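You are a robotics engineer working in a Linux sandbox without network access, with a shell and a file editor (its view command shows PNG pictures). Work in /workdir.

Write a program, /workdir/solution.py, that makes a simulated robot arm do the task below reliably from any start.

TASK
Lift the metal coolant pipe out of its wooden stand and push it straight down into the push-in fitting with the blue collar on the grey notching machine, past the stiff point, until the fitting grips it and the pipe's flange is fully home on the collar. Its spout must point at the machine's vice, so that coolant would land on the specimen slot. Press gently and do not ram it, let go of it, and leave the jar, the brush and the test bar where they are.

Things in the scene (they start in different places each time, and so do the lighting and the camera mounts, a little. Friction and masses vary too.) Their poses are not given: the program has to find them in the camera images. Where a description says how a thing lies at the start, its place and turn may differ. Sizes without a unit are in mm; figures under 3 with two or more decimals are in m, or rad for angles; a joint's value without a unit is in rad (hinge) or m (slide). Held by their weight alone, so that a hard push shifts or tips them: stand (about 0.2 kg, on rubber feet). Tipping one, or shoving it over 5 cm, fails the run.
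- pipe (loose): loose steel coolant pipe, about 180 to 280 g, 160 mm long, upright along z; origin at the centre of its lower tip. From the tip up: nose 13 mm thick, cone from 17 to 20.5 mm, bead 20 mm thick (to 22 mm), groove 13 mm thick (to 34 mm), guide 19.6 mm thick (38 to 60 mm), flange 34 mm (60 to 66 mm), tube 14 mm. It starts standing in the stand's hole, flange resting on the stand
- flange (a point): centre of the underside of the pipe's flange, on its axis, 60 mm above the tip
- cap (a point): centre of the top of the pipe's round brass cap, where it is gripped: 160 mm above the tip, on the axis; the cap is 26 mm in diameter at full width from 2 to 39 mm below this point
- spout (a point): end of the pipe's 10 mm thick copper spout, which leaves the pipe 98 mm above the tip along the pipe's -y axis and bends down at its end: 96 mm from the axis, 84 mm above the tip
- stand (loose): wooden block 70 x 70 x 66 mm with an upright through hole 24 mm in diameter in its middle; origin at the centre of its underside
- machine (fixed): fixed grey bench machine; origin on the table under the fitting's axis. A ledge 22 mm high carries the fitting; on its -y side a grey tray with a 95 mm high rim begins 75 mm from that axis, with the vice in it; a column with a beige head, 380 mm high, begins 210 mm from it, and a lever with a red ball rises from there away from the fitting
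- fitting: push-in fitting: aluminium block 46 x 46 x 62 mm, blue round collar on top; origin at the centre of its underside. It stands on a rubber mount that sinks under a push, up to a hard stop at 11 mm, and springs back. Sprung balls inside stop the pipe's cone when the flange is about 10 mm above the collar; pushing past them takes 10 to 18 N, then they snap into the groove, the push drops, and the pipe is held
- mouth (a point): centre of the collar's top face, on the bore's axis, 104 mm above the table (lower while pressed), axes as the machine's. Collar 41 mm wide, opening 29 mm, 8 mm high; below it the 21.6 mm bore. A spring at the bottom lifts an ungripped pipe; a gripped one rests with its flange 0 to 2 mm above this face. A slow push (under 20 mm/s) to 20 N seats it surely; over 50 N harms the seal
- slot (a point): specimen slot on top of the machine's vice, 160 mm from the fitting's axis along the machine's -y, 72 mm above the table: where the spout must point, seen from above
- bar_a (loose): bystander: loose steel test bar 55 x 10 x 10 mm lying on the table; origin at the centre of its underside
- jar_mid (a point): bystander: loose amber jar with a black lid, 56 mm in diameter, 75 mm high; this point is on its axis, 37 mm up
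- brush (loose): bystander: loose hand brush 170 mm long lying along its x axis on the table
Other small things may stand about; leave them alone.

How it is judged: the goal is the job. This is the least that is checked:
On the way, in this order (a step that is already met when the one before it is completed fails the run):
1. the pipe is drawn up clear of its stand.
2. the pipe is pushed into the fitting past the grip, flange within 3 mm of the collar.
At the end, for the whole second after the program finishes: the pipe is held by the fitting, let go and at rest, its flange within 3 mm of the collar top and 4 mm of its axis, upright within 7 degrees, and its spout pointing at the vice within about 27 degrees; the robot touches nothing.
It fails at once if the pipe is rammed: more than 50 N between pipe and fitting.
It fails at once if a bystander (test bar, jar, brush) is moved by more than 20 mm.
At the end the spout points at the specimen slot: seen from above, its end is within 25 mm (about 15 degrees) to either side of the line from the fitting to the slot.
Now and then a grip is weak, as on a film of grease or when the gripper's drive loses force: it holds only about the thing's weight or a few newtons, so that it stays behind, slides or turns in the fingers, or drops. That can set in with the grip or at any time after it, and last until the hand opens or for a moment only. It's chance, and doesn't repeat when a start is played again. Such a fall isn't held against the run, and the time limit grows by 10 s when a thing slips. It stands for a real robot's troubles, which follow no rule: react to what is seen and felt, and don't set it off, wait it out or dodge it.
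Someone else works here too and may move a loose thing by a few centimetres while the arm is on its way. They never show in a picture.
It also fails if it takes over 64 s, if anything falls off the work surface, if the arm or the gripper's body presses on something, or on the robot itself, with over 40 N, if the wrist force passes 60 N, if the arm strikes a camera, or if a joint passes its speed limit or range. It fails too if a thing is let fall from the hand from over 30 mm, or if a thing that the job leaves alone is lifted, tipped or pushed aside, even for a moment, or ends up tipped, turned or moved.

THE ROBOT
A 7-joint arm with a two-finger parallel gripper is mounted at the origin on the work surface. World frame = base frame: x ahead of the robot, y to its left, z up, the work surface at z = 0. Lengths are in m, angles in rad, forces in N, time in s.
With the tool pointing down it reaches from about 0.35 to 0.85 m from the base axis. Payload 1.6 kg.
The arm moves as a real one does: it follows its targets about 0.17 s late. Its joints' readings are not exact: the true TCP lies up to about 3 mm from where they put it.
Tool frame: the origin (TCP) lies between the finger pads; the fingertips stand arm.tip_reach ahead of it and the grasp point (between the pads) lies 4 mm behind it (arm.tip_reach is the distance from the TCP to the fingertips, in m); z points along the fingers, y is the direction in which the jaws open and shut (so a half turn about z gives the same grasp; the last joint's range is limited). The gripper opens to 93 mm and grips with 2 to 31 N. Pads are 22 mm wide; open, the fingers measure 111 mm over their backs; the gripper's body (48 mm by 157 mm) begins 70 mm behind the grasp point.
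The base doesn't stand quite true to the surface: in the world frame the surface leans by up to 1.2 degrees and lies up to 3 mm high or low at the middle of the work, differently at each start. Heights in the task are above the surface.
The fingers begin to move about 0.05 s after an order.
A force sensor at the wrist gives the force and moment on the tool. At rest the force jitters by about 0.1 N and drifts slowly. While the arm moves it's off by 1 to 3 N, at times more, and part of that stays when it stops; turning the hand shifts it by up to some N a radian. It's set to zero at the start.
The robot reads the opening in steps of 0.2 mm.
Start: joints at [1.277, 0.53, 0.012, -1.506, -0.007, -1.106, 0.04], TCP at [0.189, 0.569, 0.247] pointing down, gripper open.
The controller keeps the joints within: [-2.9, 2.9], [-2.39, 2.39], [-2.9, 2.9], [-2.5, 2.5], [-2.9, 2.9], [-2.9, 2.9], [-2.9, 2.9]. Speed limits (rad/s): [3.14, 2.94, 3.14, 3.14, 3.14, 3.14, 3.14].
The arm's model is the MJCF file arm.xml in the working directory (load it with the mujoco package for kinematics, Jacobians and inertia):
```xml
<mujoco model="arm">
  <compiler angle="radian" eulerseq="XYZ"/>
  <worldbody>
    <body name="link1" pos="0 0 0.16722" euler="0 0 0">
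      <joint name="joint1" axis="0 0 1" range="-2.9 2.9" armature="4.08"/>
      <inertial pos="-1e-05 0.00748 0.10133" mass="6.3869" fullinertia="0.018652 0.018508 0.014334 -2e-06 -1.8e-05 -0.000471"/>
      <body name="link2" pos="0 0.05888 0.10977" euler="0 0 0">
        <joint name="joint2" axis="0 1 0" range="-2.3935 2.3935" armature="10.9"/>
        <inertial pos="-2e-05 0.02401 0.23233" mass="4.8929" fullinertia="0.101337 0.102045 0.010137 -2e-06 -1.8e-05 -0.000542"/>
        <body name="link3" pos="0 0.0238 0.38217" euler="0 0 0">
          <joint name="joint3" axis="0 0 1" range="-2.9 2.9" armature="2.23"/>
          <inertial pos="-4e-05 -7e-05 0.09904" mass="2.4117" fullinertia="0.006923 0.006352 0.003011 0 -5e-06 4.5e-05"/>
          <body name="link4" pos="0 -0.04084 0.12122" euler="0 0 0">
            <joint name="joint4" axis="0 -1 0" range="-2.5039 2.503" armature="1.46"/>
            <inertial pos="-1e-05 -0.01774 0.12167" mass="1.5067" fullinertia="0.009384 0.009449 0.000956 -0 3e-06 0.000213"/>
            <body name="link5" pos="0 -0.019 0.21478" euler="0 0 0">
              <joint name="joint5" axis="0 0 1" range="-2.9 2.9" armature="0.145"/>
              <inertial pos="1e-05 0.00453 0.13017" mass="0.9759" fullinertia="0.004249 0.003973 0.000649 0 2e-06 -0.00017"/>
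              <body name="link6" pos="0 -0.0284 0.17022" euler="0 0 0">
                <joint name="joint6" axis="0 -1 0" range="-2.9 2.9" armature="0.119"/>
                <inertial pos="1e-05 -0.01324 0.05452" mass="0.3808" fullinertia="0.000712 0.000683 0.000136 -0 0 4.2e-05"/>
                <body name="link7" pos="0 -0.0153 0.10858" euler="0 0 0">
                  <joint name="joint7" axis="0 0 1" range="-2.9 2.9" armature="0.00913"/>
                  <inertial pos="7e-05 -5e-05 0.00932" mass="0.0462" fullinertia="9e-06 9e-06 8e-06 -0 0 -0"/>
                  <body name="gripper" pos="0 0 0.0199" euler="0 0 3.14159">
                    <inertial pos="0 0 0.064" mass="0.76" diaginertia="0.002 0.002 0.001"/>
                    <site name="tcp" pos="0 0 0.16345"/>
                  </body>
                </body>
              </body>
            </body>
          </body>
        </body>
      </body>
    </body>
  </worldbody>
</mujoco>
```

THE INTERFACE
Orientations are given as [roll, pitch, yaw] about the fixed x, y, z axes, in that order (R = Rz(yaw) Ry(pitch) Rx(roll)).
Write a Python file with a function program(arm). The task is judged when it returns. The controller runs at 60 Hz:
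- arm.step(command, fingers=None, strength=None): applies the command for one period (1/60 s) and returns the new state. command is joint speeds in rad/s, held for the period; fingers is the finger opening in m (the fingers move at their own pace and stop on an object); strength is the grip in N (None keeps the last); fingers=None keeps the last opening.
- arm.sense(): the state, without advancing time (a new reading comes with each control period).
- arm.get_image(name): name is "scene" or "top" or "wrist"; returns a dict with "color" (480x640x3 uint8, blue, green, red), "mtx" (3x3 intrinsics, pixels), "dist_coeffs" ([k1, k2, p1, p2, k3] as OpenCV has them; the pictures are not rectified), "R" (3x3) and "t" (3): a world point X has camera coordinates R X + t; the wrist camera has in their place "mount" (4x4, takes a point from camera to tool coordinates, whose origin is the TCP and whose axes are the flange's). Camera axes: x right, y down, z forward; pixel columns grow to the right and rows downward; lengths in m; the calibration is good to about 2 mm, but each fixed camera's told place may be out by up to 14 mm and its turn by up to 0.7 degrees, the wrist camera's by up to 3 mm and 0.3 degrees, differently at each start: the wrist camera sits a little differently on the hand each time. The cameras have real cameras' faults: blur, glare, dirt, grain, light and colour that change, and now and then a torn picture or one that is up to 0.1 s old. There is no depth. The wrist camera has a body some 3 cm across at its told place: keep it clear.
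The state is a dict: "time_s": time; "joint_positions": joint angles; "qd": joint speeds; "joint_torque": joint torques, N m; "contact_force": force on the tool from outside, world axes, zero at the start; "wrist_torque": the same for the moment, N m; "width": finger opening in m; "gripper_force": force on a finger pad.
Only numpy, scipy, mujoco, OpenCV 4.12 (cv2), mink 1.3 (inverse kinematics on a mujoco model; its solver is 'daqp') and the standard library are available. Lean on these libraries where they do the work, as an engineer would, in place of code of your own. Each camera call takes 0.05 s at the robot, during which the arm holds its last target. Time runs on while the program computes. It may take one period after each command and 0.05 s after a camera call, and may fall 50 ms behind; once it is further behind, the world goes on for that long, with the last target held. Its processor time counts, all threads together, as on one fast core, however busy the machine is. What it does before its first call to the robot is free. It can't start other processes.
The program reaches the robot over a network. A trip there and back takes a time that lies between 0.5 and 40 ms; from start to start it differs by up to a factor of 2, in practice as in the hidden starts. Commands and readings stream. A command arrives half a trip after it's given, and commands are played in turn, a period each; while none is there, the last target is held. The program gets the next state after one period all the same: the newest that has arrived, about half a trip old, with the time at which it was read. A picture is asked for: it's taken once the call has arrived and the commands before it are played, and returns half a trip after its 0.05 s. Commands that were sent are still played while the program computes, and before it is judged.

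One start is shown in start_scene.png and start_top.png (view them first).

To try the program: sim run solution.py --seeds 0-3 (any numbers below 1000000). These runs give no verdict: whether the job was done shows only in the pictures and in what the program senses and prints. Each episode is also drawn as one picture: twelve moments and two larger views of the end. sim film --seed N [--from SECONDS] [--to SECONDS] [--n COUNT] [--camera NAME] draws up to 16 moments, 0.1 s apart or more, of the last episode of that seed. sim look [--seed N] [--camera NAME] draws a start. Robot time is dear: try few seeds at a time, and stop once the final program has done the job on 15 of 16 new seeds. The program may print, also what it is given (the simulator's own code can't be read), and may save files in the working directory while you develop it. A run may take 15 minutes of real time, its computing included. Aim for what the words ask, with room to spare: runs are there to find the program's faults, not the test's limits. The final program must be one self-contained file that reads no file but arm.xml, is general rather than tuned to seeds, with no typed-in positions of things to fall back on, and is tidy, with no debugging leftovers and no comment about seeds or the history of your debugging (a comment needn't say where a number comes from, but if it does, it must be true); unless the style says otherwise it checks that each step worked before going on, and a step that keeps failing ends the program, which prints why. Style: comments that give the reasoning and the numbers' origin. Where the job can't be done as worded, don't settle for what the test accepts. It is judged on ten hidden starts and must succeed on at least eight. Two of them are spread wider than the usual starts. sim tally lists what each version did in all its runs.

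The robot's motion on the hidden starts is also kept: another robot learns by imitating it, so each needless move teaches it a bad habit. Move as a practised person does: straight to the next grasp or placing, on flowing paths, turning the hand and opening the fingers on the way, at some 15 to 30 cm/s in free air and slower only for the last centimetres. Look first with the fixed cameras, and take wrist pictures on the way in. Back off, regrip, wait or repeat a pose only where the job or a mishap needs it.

```bash
cd /workdir; ls -la; cat arm.xml | head -5; sim --help; nproc; python -V
```

View /workdir/start_scene.png

View /workdir/start_top.png

```text
total 948
drwxr-xr-x  3 agent agent   4096 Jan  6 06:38 .
drwxr-xr-x 23 root  root    4096 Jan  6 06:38 ..
-rw-r--r--  1 agent agent   2404 Jan  1  1970 arm.xml
drwxr-xr-x  2 agent agent   4096 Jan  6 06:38 pics
-rw-r--r--  1 agent agent 648736 Jan  1  1970 start_scene.png
-rw-r--r--  1 agent agent 300971 Jan  1  1970 start_top.png
<mujoco model="arm">
  <compiler angle="radian" eulerseq="XYZ"/>
  <worldbody>
    <body name="link1" pos="0 0 0.16722" euler="0 0 0">
      <joint name="joint1" axis="0 0 1" range="-2.9 2.9" armature="4.08"/>
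usage: sim [-h] {run,look,film,tally} ...

positional arguments:
  {run,look,film,tally}

options:
  -h, --help            show this help message and exit
4
Python 3.13.15
```

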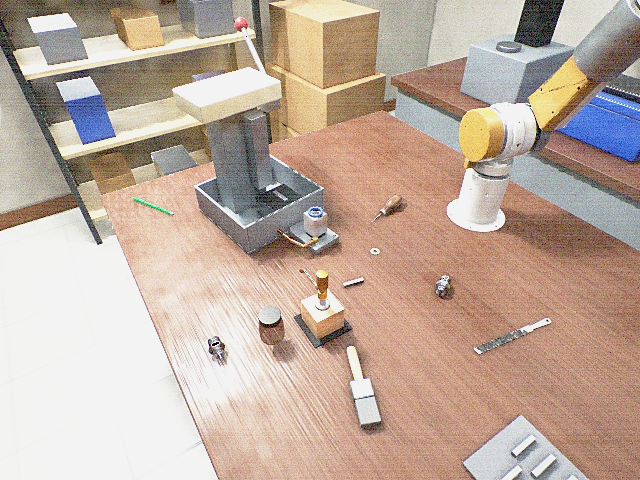

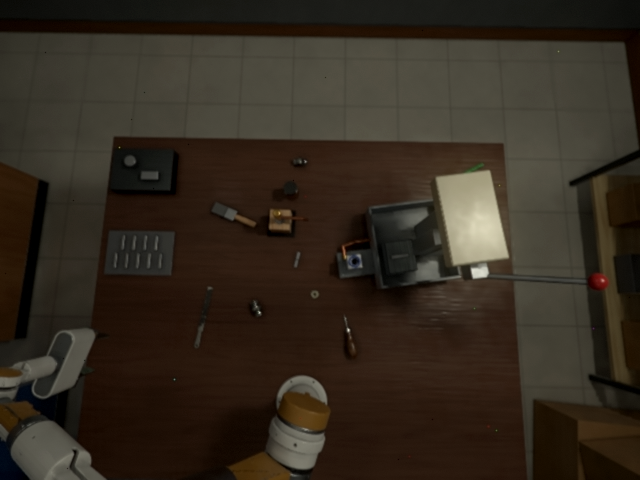

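```bash
cd /workdir; for c in run look film tally; do sim $c --help; done; ls pics; python -c "import matplotlib; print(matplotlib.__version__)"; pip list 2>/dev/null
```

```text
usage: sim run [-h] [--seeds SEEDS] [--film] program

positional arguments:
  program

options:
  -h, --help     show this help message and exit
  --seeds SEEDS
  --film
usage: sim look [-h] [--seed SEED] [--camera CAMERA]

options:
  -h, --help       show this help message and exit
  --seed SEED
  --camera CAMERA
usage: sim film [-h] [--seed SEED] [--from START] [--to STOP] [--n N]
                [--camera CAMERA]

options:
  -h, --help       show this help message and exit
  --seed SEED
  --from START
  --to STOP
  --n N
  --camera CAMERA
usage: sim tally [-h] [program]

positional arguments:
  program

options:
  -h, --help  show this help message and exit
Traceback (most recent call last):
  File "<string>", line 1, in <module>
    import matplotlib; print(matplotlib.__version__)
    ^^^^^^^^^^^^^^^^^
ModuleNotFoundError: No module named 'matplotlib'
```

```bash
cd /workdir; mkdir -p d; cat > probe.py <<'E'
import numpy as np, cv2, pickle, os, time
def program(arm):
    s=arm.sense(); print(s, arm.tip_reach, [a for a in dir(arm) if not a.startswith('_')])
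    out={}
    for n in ['scene','top','wrist']:
        im=arm.get_image(n); out[n]=im
        print(n,{k:np.round(v,4).tolist() for k,v in im.items() if k!='color'}, arm.sense()['time_s'])
    out['s']=s
    k=len(os.listdir('d'))
    pickle.dump(out,open(f'd/p{k}_{os.getpid()}.pk','wb'))
E
sim run probe.py --seeds 0-1; ls d pics; sim look --seed 2 --camera wrist; sim look --seed 3
```

```text
seed 0: ran (1.45 s)
  peaks (forces smoothed over 0.04 s; joint_speed as a share of its limit): {'wrist_N': 0.01, 'joint_speed': 0.0}
  printed:
    {'time_s': 0.0, 'joint_positions': array([ 1.27719891,  0.53068488,  0.01187826, -1.5061638 , -0.00657919,
           -1.10612305,  0.04040444]), 'qd': array([-0.00103232, -0.00051906, -0.00064303, -0.00047658,  0.00046818,
            0.00255334,  0.00031533]), 'joint_torque': array([-7.07239414e-02, -2.94895885e+01, -1.33401821e+00,  8.55459119e+00,
           -4.24795285e-01, -8.14167739e-03,  2.42749623e-02]), 'contact_force': array([0., 0., 0.]), 'wrist_torque': array([-0.00359941, -0.00232823, -0.00541409]), 'gripper_force': 0.0, 'width': 0.093288} 0.008 ['IKError', 'get_image', 'sense', 'step', 'tip_reach']
    scene {'mtx': [[412.8933, 0.0, 319.5], [0.0, 412.8933, 239.5], [0.0, 0.0, 1.0]], 'dist_coeffs': [-0.0, 0.0, 0.0, 0.0, 0.0], 'R': [[-0.8458, 0.5331, 0.0202], [0.3552, 0.5909, -0.7243], [-0.398, -0.6055, -0.6892]], 't': [0.4734, -0.0806, 1.2853]} 0.05
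    top {'mtx': [[350.0733, 0.0, 318.3], [0.0, 350.0733, 240.2133], [0.0, 0.0, 1.0]], 'dist_coeffs': [0.0, 0.0, 0.0, 0.0, 0.0], 'R': [[-0.013, -0.9999, -0.01], [-0.9829, 0.0146, -0.1837], [0.1838, 0.0074, -0.9829]], 't': [-0.0515, 0.5727, 1.1617]} 0.1
    wrist {'mtx': [[393.75, 0.0, 322.88], [0.0, 393.2, 241.4], [0.0, 0.0, 1.0]], 'dist_coeffs': [-0.0551, 0.0614, -0.0004, 0.0012, -0.0211], 'mount': [[-0.0003, -0.9646, -0.2637, 0.0703], [1.0, -0.0001, -0.0007, -0.018], [0.0006, -0.2637, 0.9646, -0.1434], [0.0, 0.0, 0.0, 1.0]]} 0.15
seed 1: ran (1.45 s)
  peaks (forces smoothed over 0.04 s; joint_speed as a share of its limit): {'wrist_N': 0.02, 'joint_speed': 0.0}
  printed:
    {'time_s': 0.0, 'joint_positions': array([ 1.27721661,  0.53067483,  0.01188016, -1.50616999, -0.00656773,
           -1.10612954,  0.04039863]), 'qd': array([-1.13832020e-03,  7.51931892e-05,  1.67392071e-03,  1.19053527e-03,
           -5.10445126e-05,  1.08219777e-03,  1.02033597e-03]), 'joint_torque': array([-5.25957322e-01, -2.89812782e+01, -1.41297463e+00,  8.68018400e+00,
           -4.24376065e-01,  3.00797169e-02,  2.38176320e-02]), 'contact_force': array([0., 0., 0.]), 'wrist_torque': array([ 0.00534268, -0.0122238 ,  0.00361654]), 'gripper_force': 0.0, 'width': 0.093288} 0.008 ['IKError', 'get_image', 'sense', 'step', 'tip_reach']
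    scene {'mtx': [[412.8933, 0.0, 319.5], [0.0, 412.8933, 239.5], [0.0, 0.0, 1.0]], 'dist_coeffs': [-0.0, 0.0, 0.0, 0.0, 0.0], 'R': [[-0.8342, 0.551, 0.0199], [0.3576, 0.5681, -0.7412], [-0.4197, -0.6112, -0.671]], 't': [0.4743, -0.1042, 1.254]} 0.05
    top {'mtx': [[350.0733, 0.0, 318.3], [0.0, 350.0733, 240.2133], [0.0, 0.0, 1.0]], 'dist_coeffs': [0.0, 0.0, 0.0, 0.0, 0.0], 'R': [[-0.0197, -0.9998, -0.0084], [-0.9841, 0.0209, -0.1766], [0.1767, 0.0048, -0.9843]], 't': [-0.0223, 0.56, 1.182]} 0.1
    wrist {'mtx': [[393.75, 0.0, 322.88], [0.0, 393.2, 241.4], [0.0, 0.0, 1.0]], 'dist_coeffs': [-0.0551, 0.0614, -0.0004, 0.0012, -0.0211], 'mount': [[-0.0003, -0.9646, -0.2637, 0.0703], [1.0, -0.0001, -0.0007, -0.018], [0.0006, -0.2637, 0.9646, -0.1434], [0.0, 0.0, 0.0, 1.0]]} 0.15
2 run
d:
p0_921.pk
p1_922.pk

pics:
picture: /workdir/pics/look_1.png
picture: /workdir/pics/look_2.png
```

View /workdir/pics/look_1.png

View /workdir/pics/look_2.png

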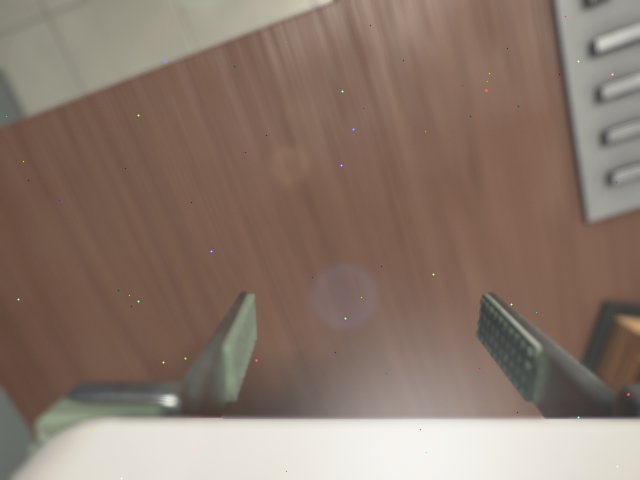

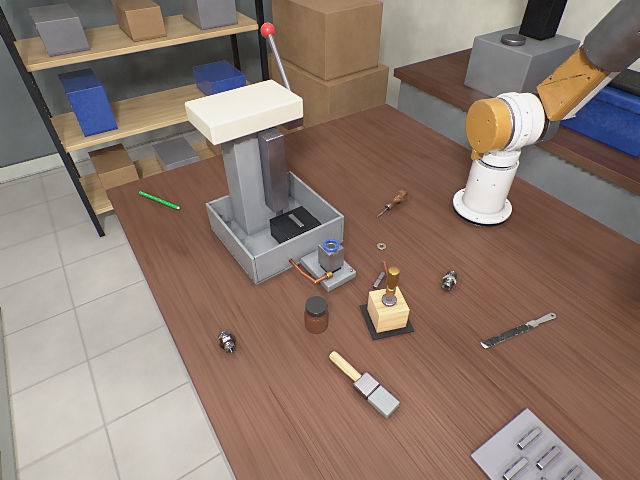

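```bash
cd /workdir; rm d/*; sim run probe.py --seeds 0-15 >/dev/null; ls d; cat > mont.py <<'E'
import pickle,glob,cv2,numpy as np,re
fs=sorted(glob.glob('d/p*.pk'),key=lambda f:int(re.findall(r'_(\d+)',f)[0]))
D=[pickle.load(open(f,'rb')) for f in fs]
pickle.dump(D,open('fixed.pk','wb'))
for n,box in (('top',(170,110,560,360)),('scene',(130,100,520,440))):
    ims=[d[n]['color'][box[1]:box[3],box[0]:box[2]] for d in D]
    cv2.imwrite(f'm_{n}.png',np.vstack([np.hstack(ims[i:i+4]) for i in range(0,16,4)]))
E
python mont.py
```

View /workdir/m_top.png

View /workdir/m_scene.png

```text
p0_1372.pk
p10_2322.pk
p11_2374.pk
p12_2686.pk
p13_2796.pk
p14_2968.pk
p15_3071.pk
p1_1374.pk
p2_1377.pk
p3_1378.pk
p4_1587.pk
p5_1615.pk
p6_1697.pk
p7_1700.pk
p8_2182.pk
p9_2214.pk
```

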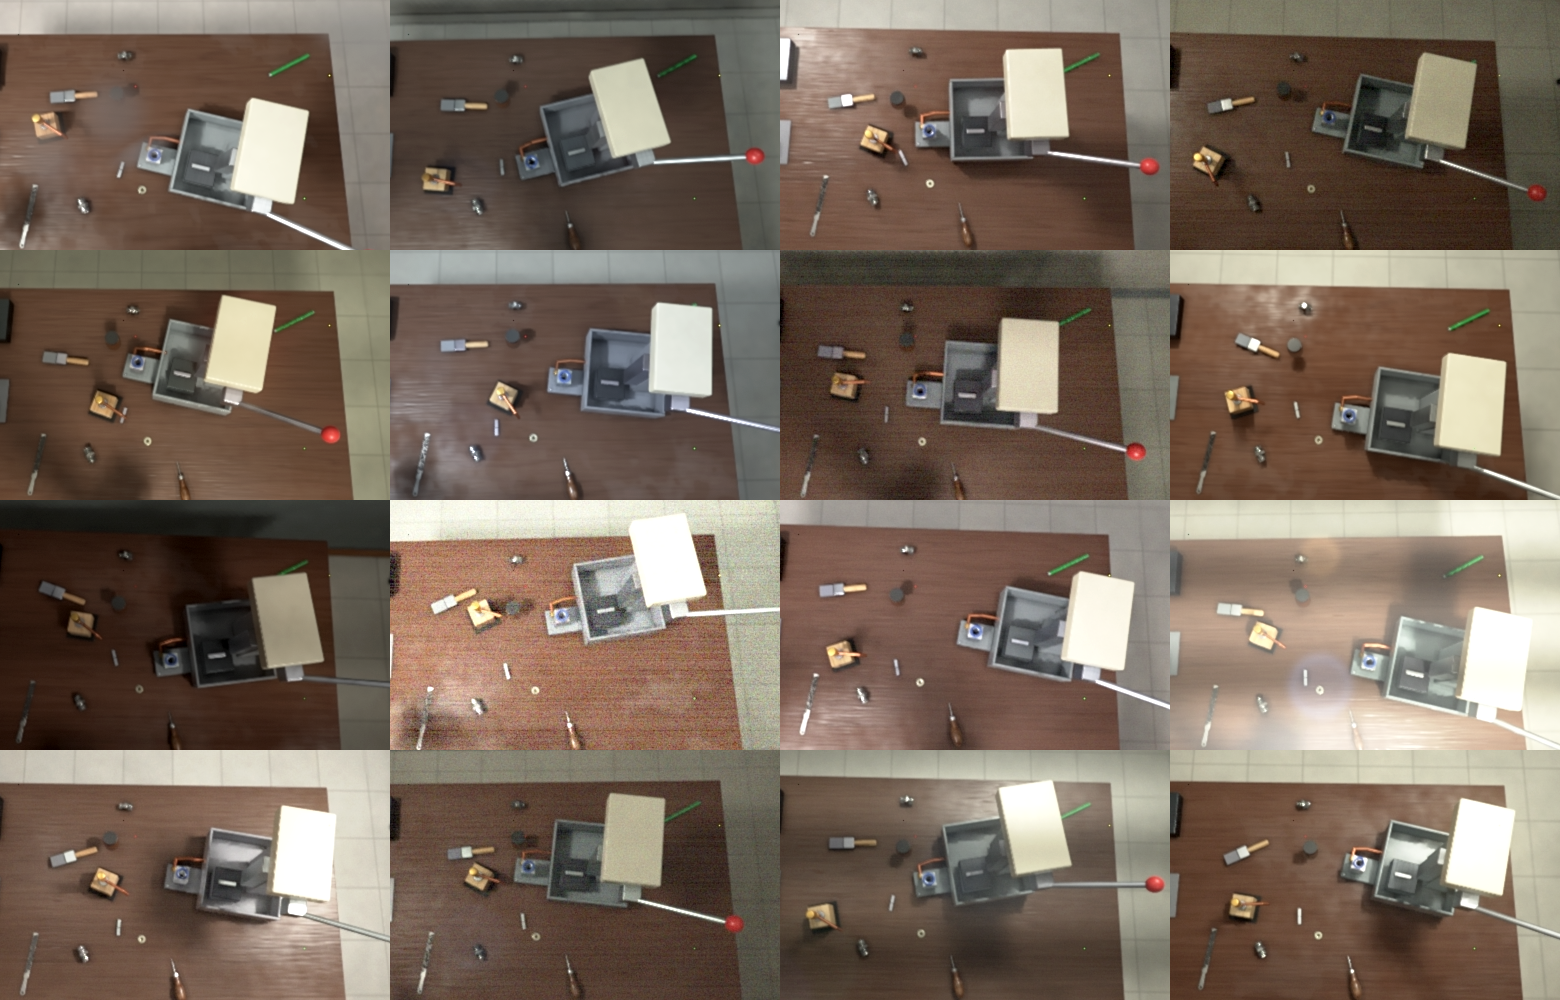

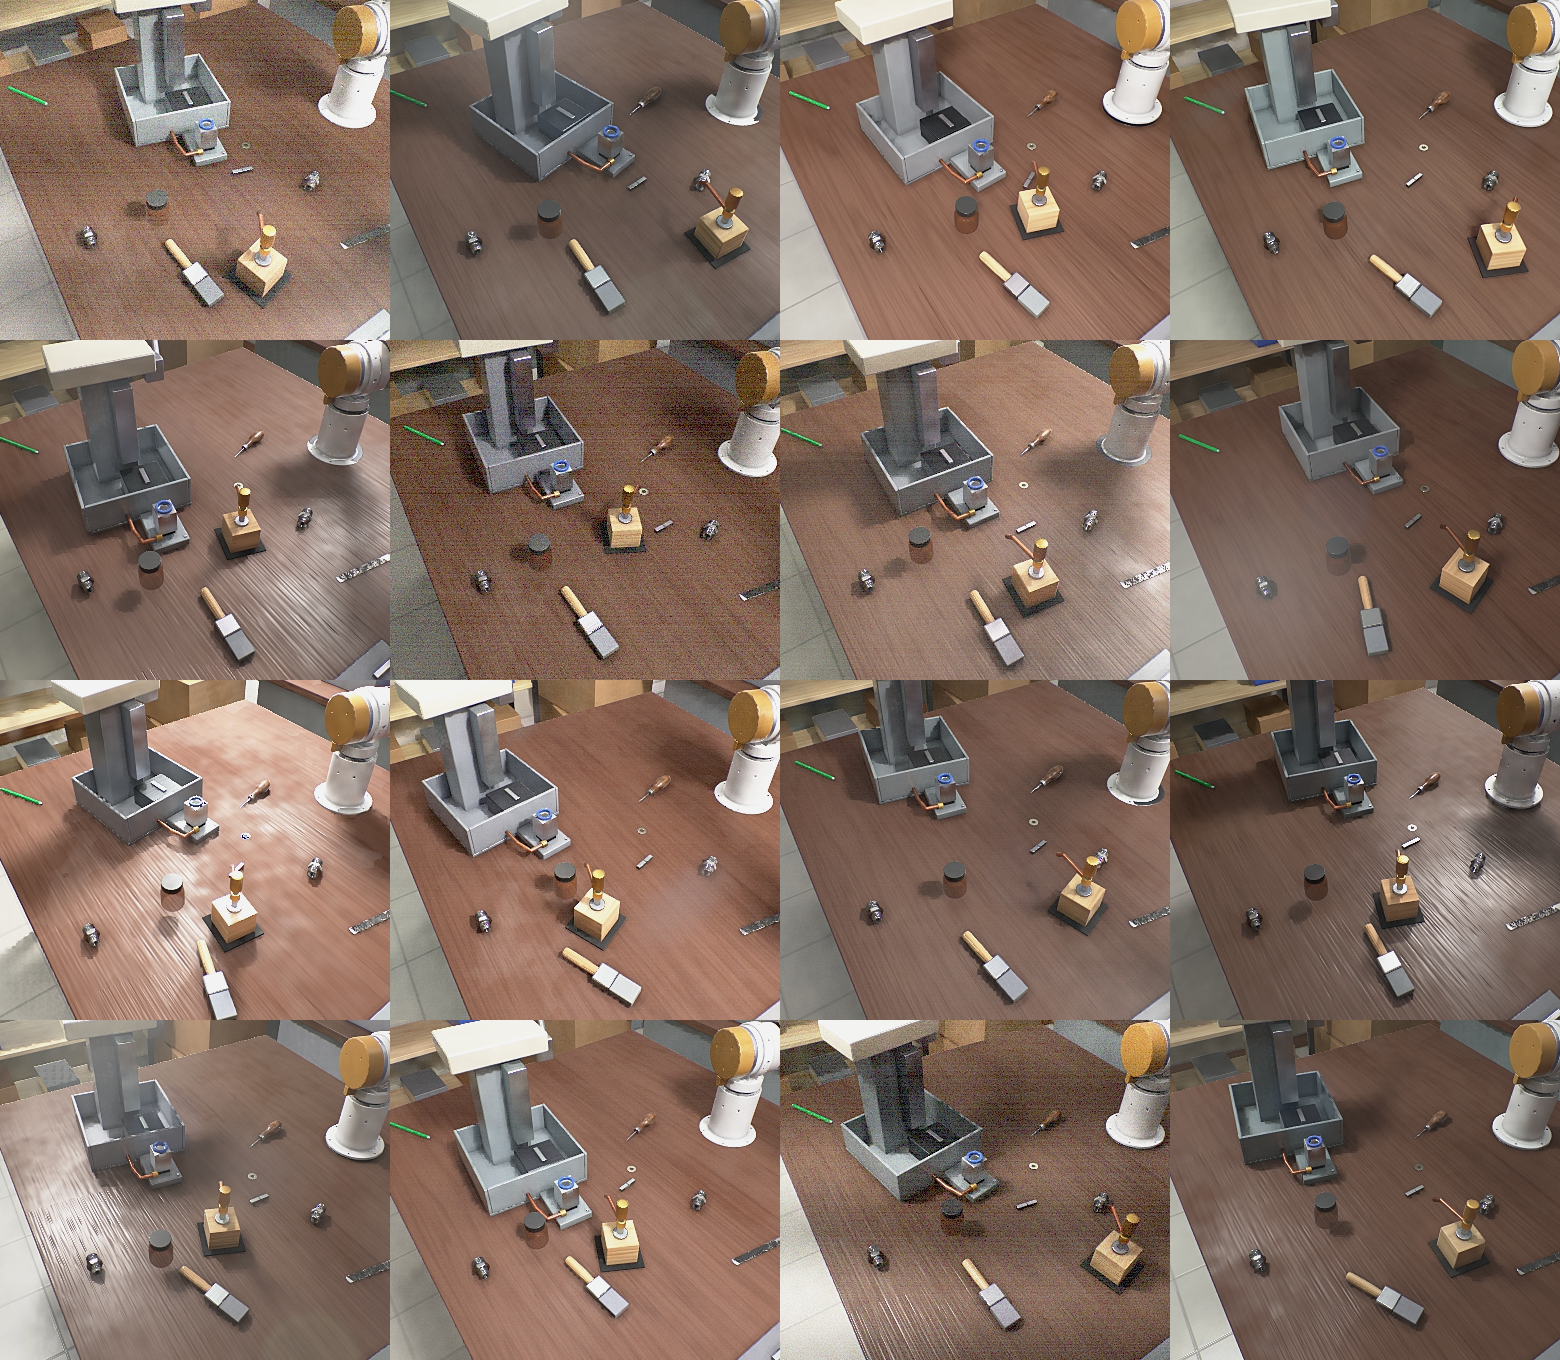

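```bash
cd /workdir; cat > z.py <<'E'
import pickle,cv2,numpy as np
D=pickle.load(open('fixed.pk','rb'))
a=cv2.resize(D[2]['scene']['color'][120:370,190:460],None,fx=4,fy=4,interpolation=cv2.INTER_CUBIC)
b=cv2.resize(D[2]['top']['color'][130:330,220:490],None,fx=4,fy=4,interpolation=cv2.INTER_CUBIC)
cv2.imwrite('z1.png',a);cv2.imwrite('z2.png',b)
for n in ('scene','top'):
  print(n,[np.round(-d[n]['R'].T@d[n]['t'],3) for d in D[:4]])
print([np.round(d['wrist']['mount'][:3,3],4) for d in D[:4]])
cv2.imwrite('z3.png',np.vstack([np.hstack([cv2.resize(d['wrist']['color'],(400,300)) for d in D[i:i+4]]) for i in range(0,16,4)]))
E
python z.py
```

View /workdir/z1.png

View /workdir/z2.png

View /workdir/z3.png

```text
scene [array([0.941, 0.573, 0.818]), array([0.959, 0.564, 0.755]), array([0.943, 0.577, 0.797]), array([0.954, 0.584, 0.796])]
top [array([ 0.349, -0.069,  1.247]), array([ 0.342, -0.04 ,  1.262]), array([ 0.326, -0.052,  1.266]), array([ 0.335, -0.046,  1.272])]
[array([ 0.0703, -0.018 , -0.1434]), array([ 0.0703, -0.018 , -0.1434]), array([ 0.0703, -0.018 , -0.1434]), array([ 0.0703, -0.018 , -0.1434])]
```

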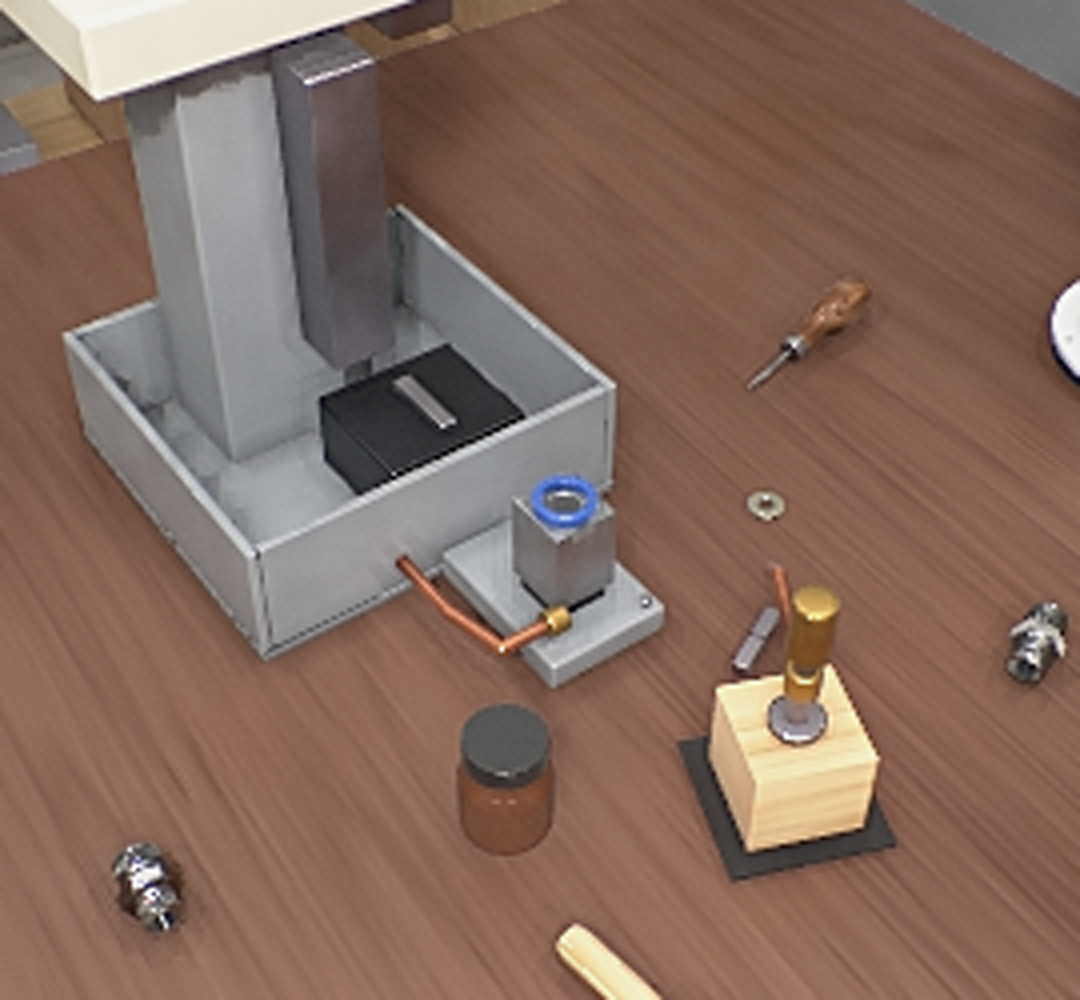

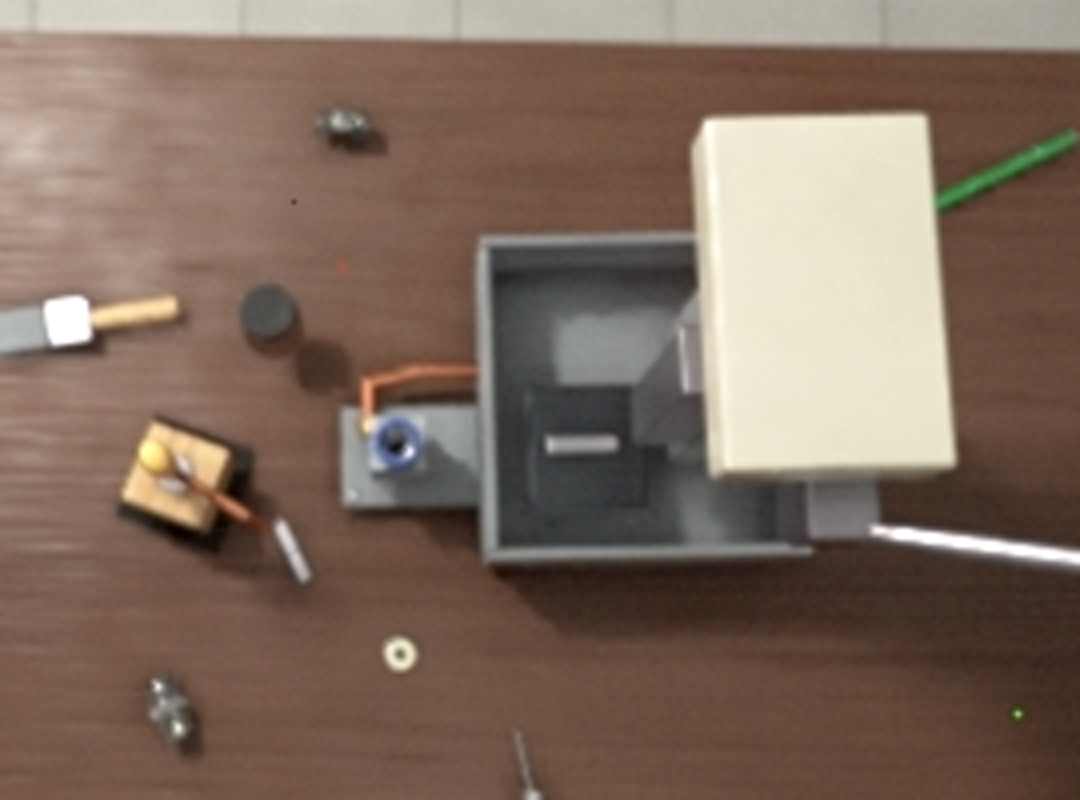

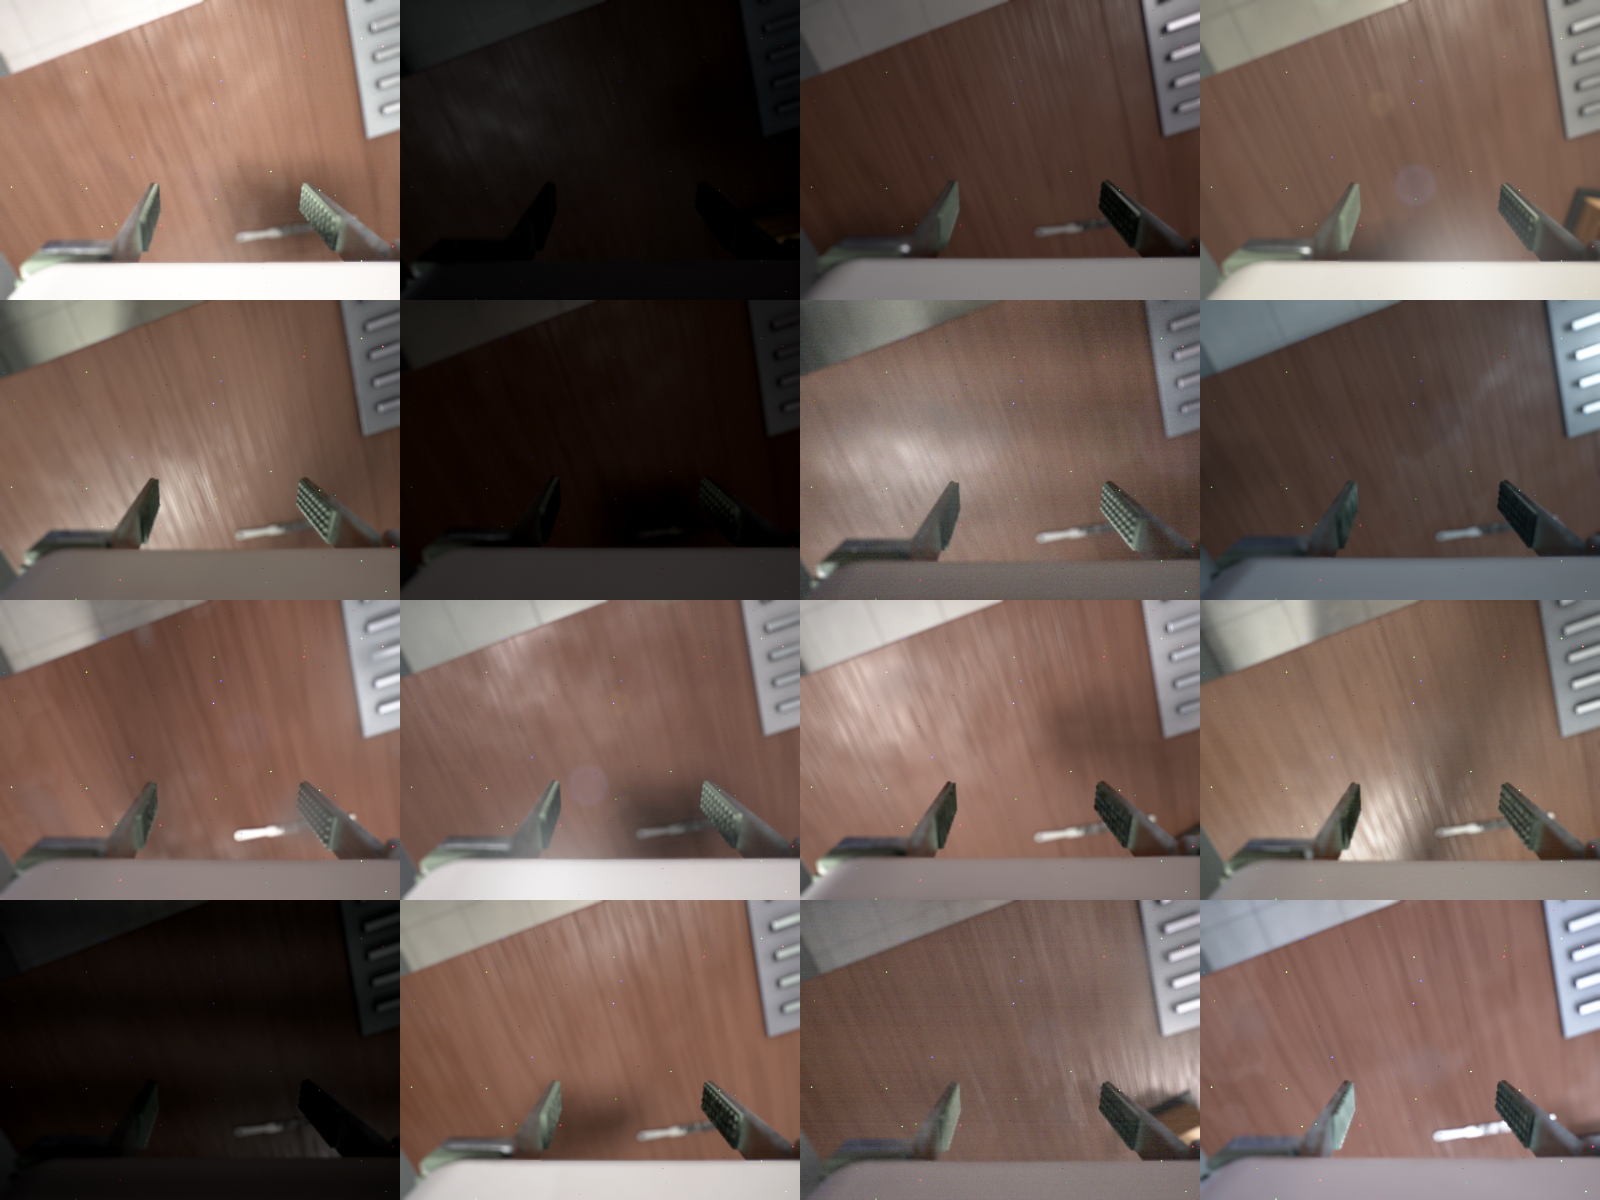

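```bash
cd /workdir; cat > c1.py <<'E'
import pickle,cv2,numpy as np,time
D=pickle.load(open('fixed.pk','rb'))
G=0.003
xs=np.arange(0.2,0.95,G); ys=np.arange(-0.55,0.6,G)
X,Y=np.meshgrid(xs,ys,indexing='ij')
def ortho(im,img,z):
    H=im['mtx']@np.c_[im['R'][:,0]*G*0+im['R'][:,1]*G,im['R'][:,0]*G,im['R']@[xs[0],ys[0],z]+im['t']]
    return cv2.warpPerspective(img,H,(len(ys),len(xs)),flags=cv2.INTER_LINEAR|cv2.WARP_INVERSE_MAP,borderMode=cv2.BORDER_REPLICATE)
def disc(r0,r1):
    k=int(r1/G)+1; d=np.hypot(*np.mgrid[-k:k+1,-k:k+1])*G
    m=((d>=r0)&(d<=r1)).astype(np.float32); return m/m.sum()
def ring(o,a,b): return cv2.filter2D(o,-1,disc(a,b))
def find(d):
  res={}
  for n in('top','scene'):
    im=d[n]; c=cv2.GaussianBlur(im['color'],(0,0),0.8).astype(np.float32)
    L=np.log(c+0.15*c.mean())
    blue=L[...,0]-0.5*(L[...,1]+L[...,2])
    o=ortho(im,blue,0.102)
    sb=ring(o,0.010,0.021)-np.maximum(ring(o,0.028,0.04),np.median(o))
    yel=L[...,1]*1.5-L[...,0]-0.0*L[...,2]
    o=ortho(im,yel,0.066)
    ss=ring(o,0.02,0.034)-ring(o,0.048,0.065)
    res[n]=(sb,ss)
  return res
if __name__=='__main__':
  rows=[]
  for k,d in enumerate(D):
    t=time.time();r=find(d);s=''
    for j in (0,1):
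      for n in r:
        m=r[n][j].copy(); i=np.unravel_index(m.argmax(),m.shape); v=m[i]
        m[np.hypot(X-X[i],Y-Y[i])<0.06]=-9
        s+=f' | {X[i]:.3f} {Y[i]:.3f} {v:.2f} {m.max():.2f}'
    print(k,s,round(time.time()-t,3))
E
python c1.py
```

```text
0  | 0.683 0.251 0.21 0.18 | 0.458 -0.082 0.35 0.21 | 0.599 0.299 0.34 0.22 | 0.575 0.293 0.34 0.18 0.149
1  | 0.449 -0.007 0.30 0.18 | 0.470 -0.016 0.49 0.19 | 0.398 0.320 0.59 0.31 | 0.419 0.308 0.38 0.13 0.101
2  | 0.539 -0.040 0.28 0.16 | 0.545 -0.022 0.51 0.27 | 0.509 0.149 0.55 0.29 | 0.539 0.200 0.39 0.19 0.104
3  | 0.620 -0.094 0.45 0.23 | 0.605 -0.067 0.46 0.25 | 0.464 0.323 0.54 0.33 | 0.452 0.335 0.38 0.19 0.117
4  | 0.623 0.002 0.40 0.24 | 0.620 -0.004 0.39 0.17 | 0.476 0.116 0.55 0.29 | 0.476 0.110 0.29 0.15 0.116
5  | 0.563 -0.145 0.35 0.19 | 0.569 -0.148 0.46 0.28 | 0.503 0.065 0.58 0.26 | 0.533 0.095 0.49 0.25 0.12
6  | 0.533 -0.034 0.34 0.24 | 0.542 -0.031 0.36 0.16 | 0.548 0.233 0.53 0.32 | 0.566 0.239 0.35 0.16 0.114
7  | 0.443 -0.139 0.29 0.27 | 0.431 -0.127 0.45 0.19 | 0.485 0.242 0.55 0.30 | 0.512 0.263 0.43 0.15 0.098
8  | 0.695 0.281 0.48 0.42 | 0.758 0.338 0.21 0.21 | 0.584 0.167 0.64 0.35 | 0.632 -0.550 0.27 0.22 0.089
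9  | 0.629 -0.127 0.30 0.21 | 0.611 -0.115 0.39 0.26 | 0.650 0.155 0.38 0.18 | 0.638 0.167 0.31 0.22 0.096
10  | 0.542 -0.220 0.35 0.21 | 0.542 -0.205 0.46 0.19 | 0.452 0.245 0.57 0.31 | 0.449 0.254 0.43 0.20 0.105
11  | 0.437 -0.205 0.20 0.10 | 0.449 -0.208 0.43 0.18 | 0.536 0.158 0.35 0.15 | 0.554 0.158 0.34 0.19 0.108
12  | 0.584 -0.163 0.29 0.17 | 0.581 -0.163 0.27 0.14 | 0.557 0.101 0.53 0.27 | 0.566 0.101 0.31 0.21 0.105
13  | 0.614 -0.007 0.31 0.19 | 0.593 -0.007 0.39 0.26 | 0.587 0.170 0.57 0.27 | 0.584 0.194 0.37 0.19 0.115
14  | 0.542 -0.046 0.27 0.18 | 0.548 -0.040 0.53 0.21 | 0.410 0.317 0.50 0.25 | 0.458 0.332 0.46 0.27 0.125
15  | 0.611 -0.166 0.26 0.25 | 0.608 -0.151 0.45 0.20 | 0.458 0.233 0.56 0.25 | 0.461 0.236 0.33 0.19 0.113
```

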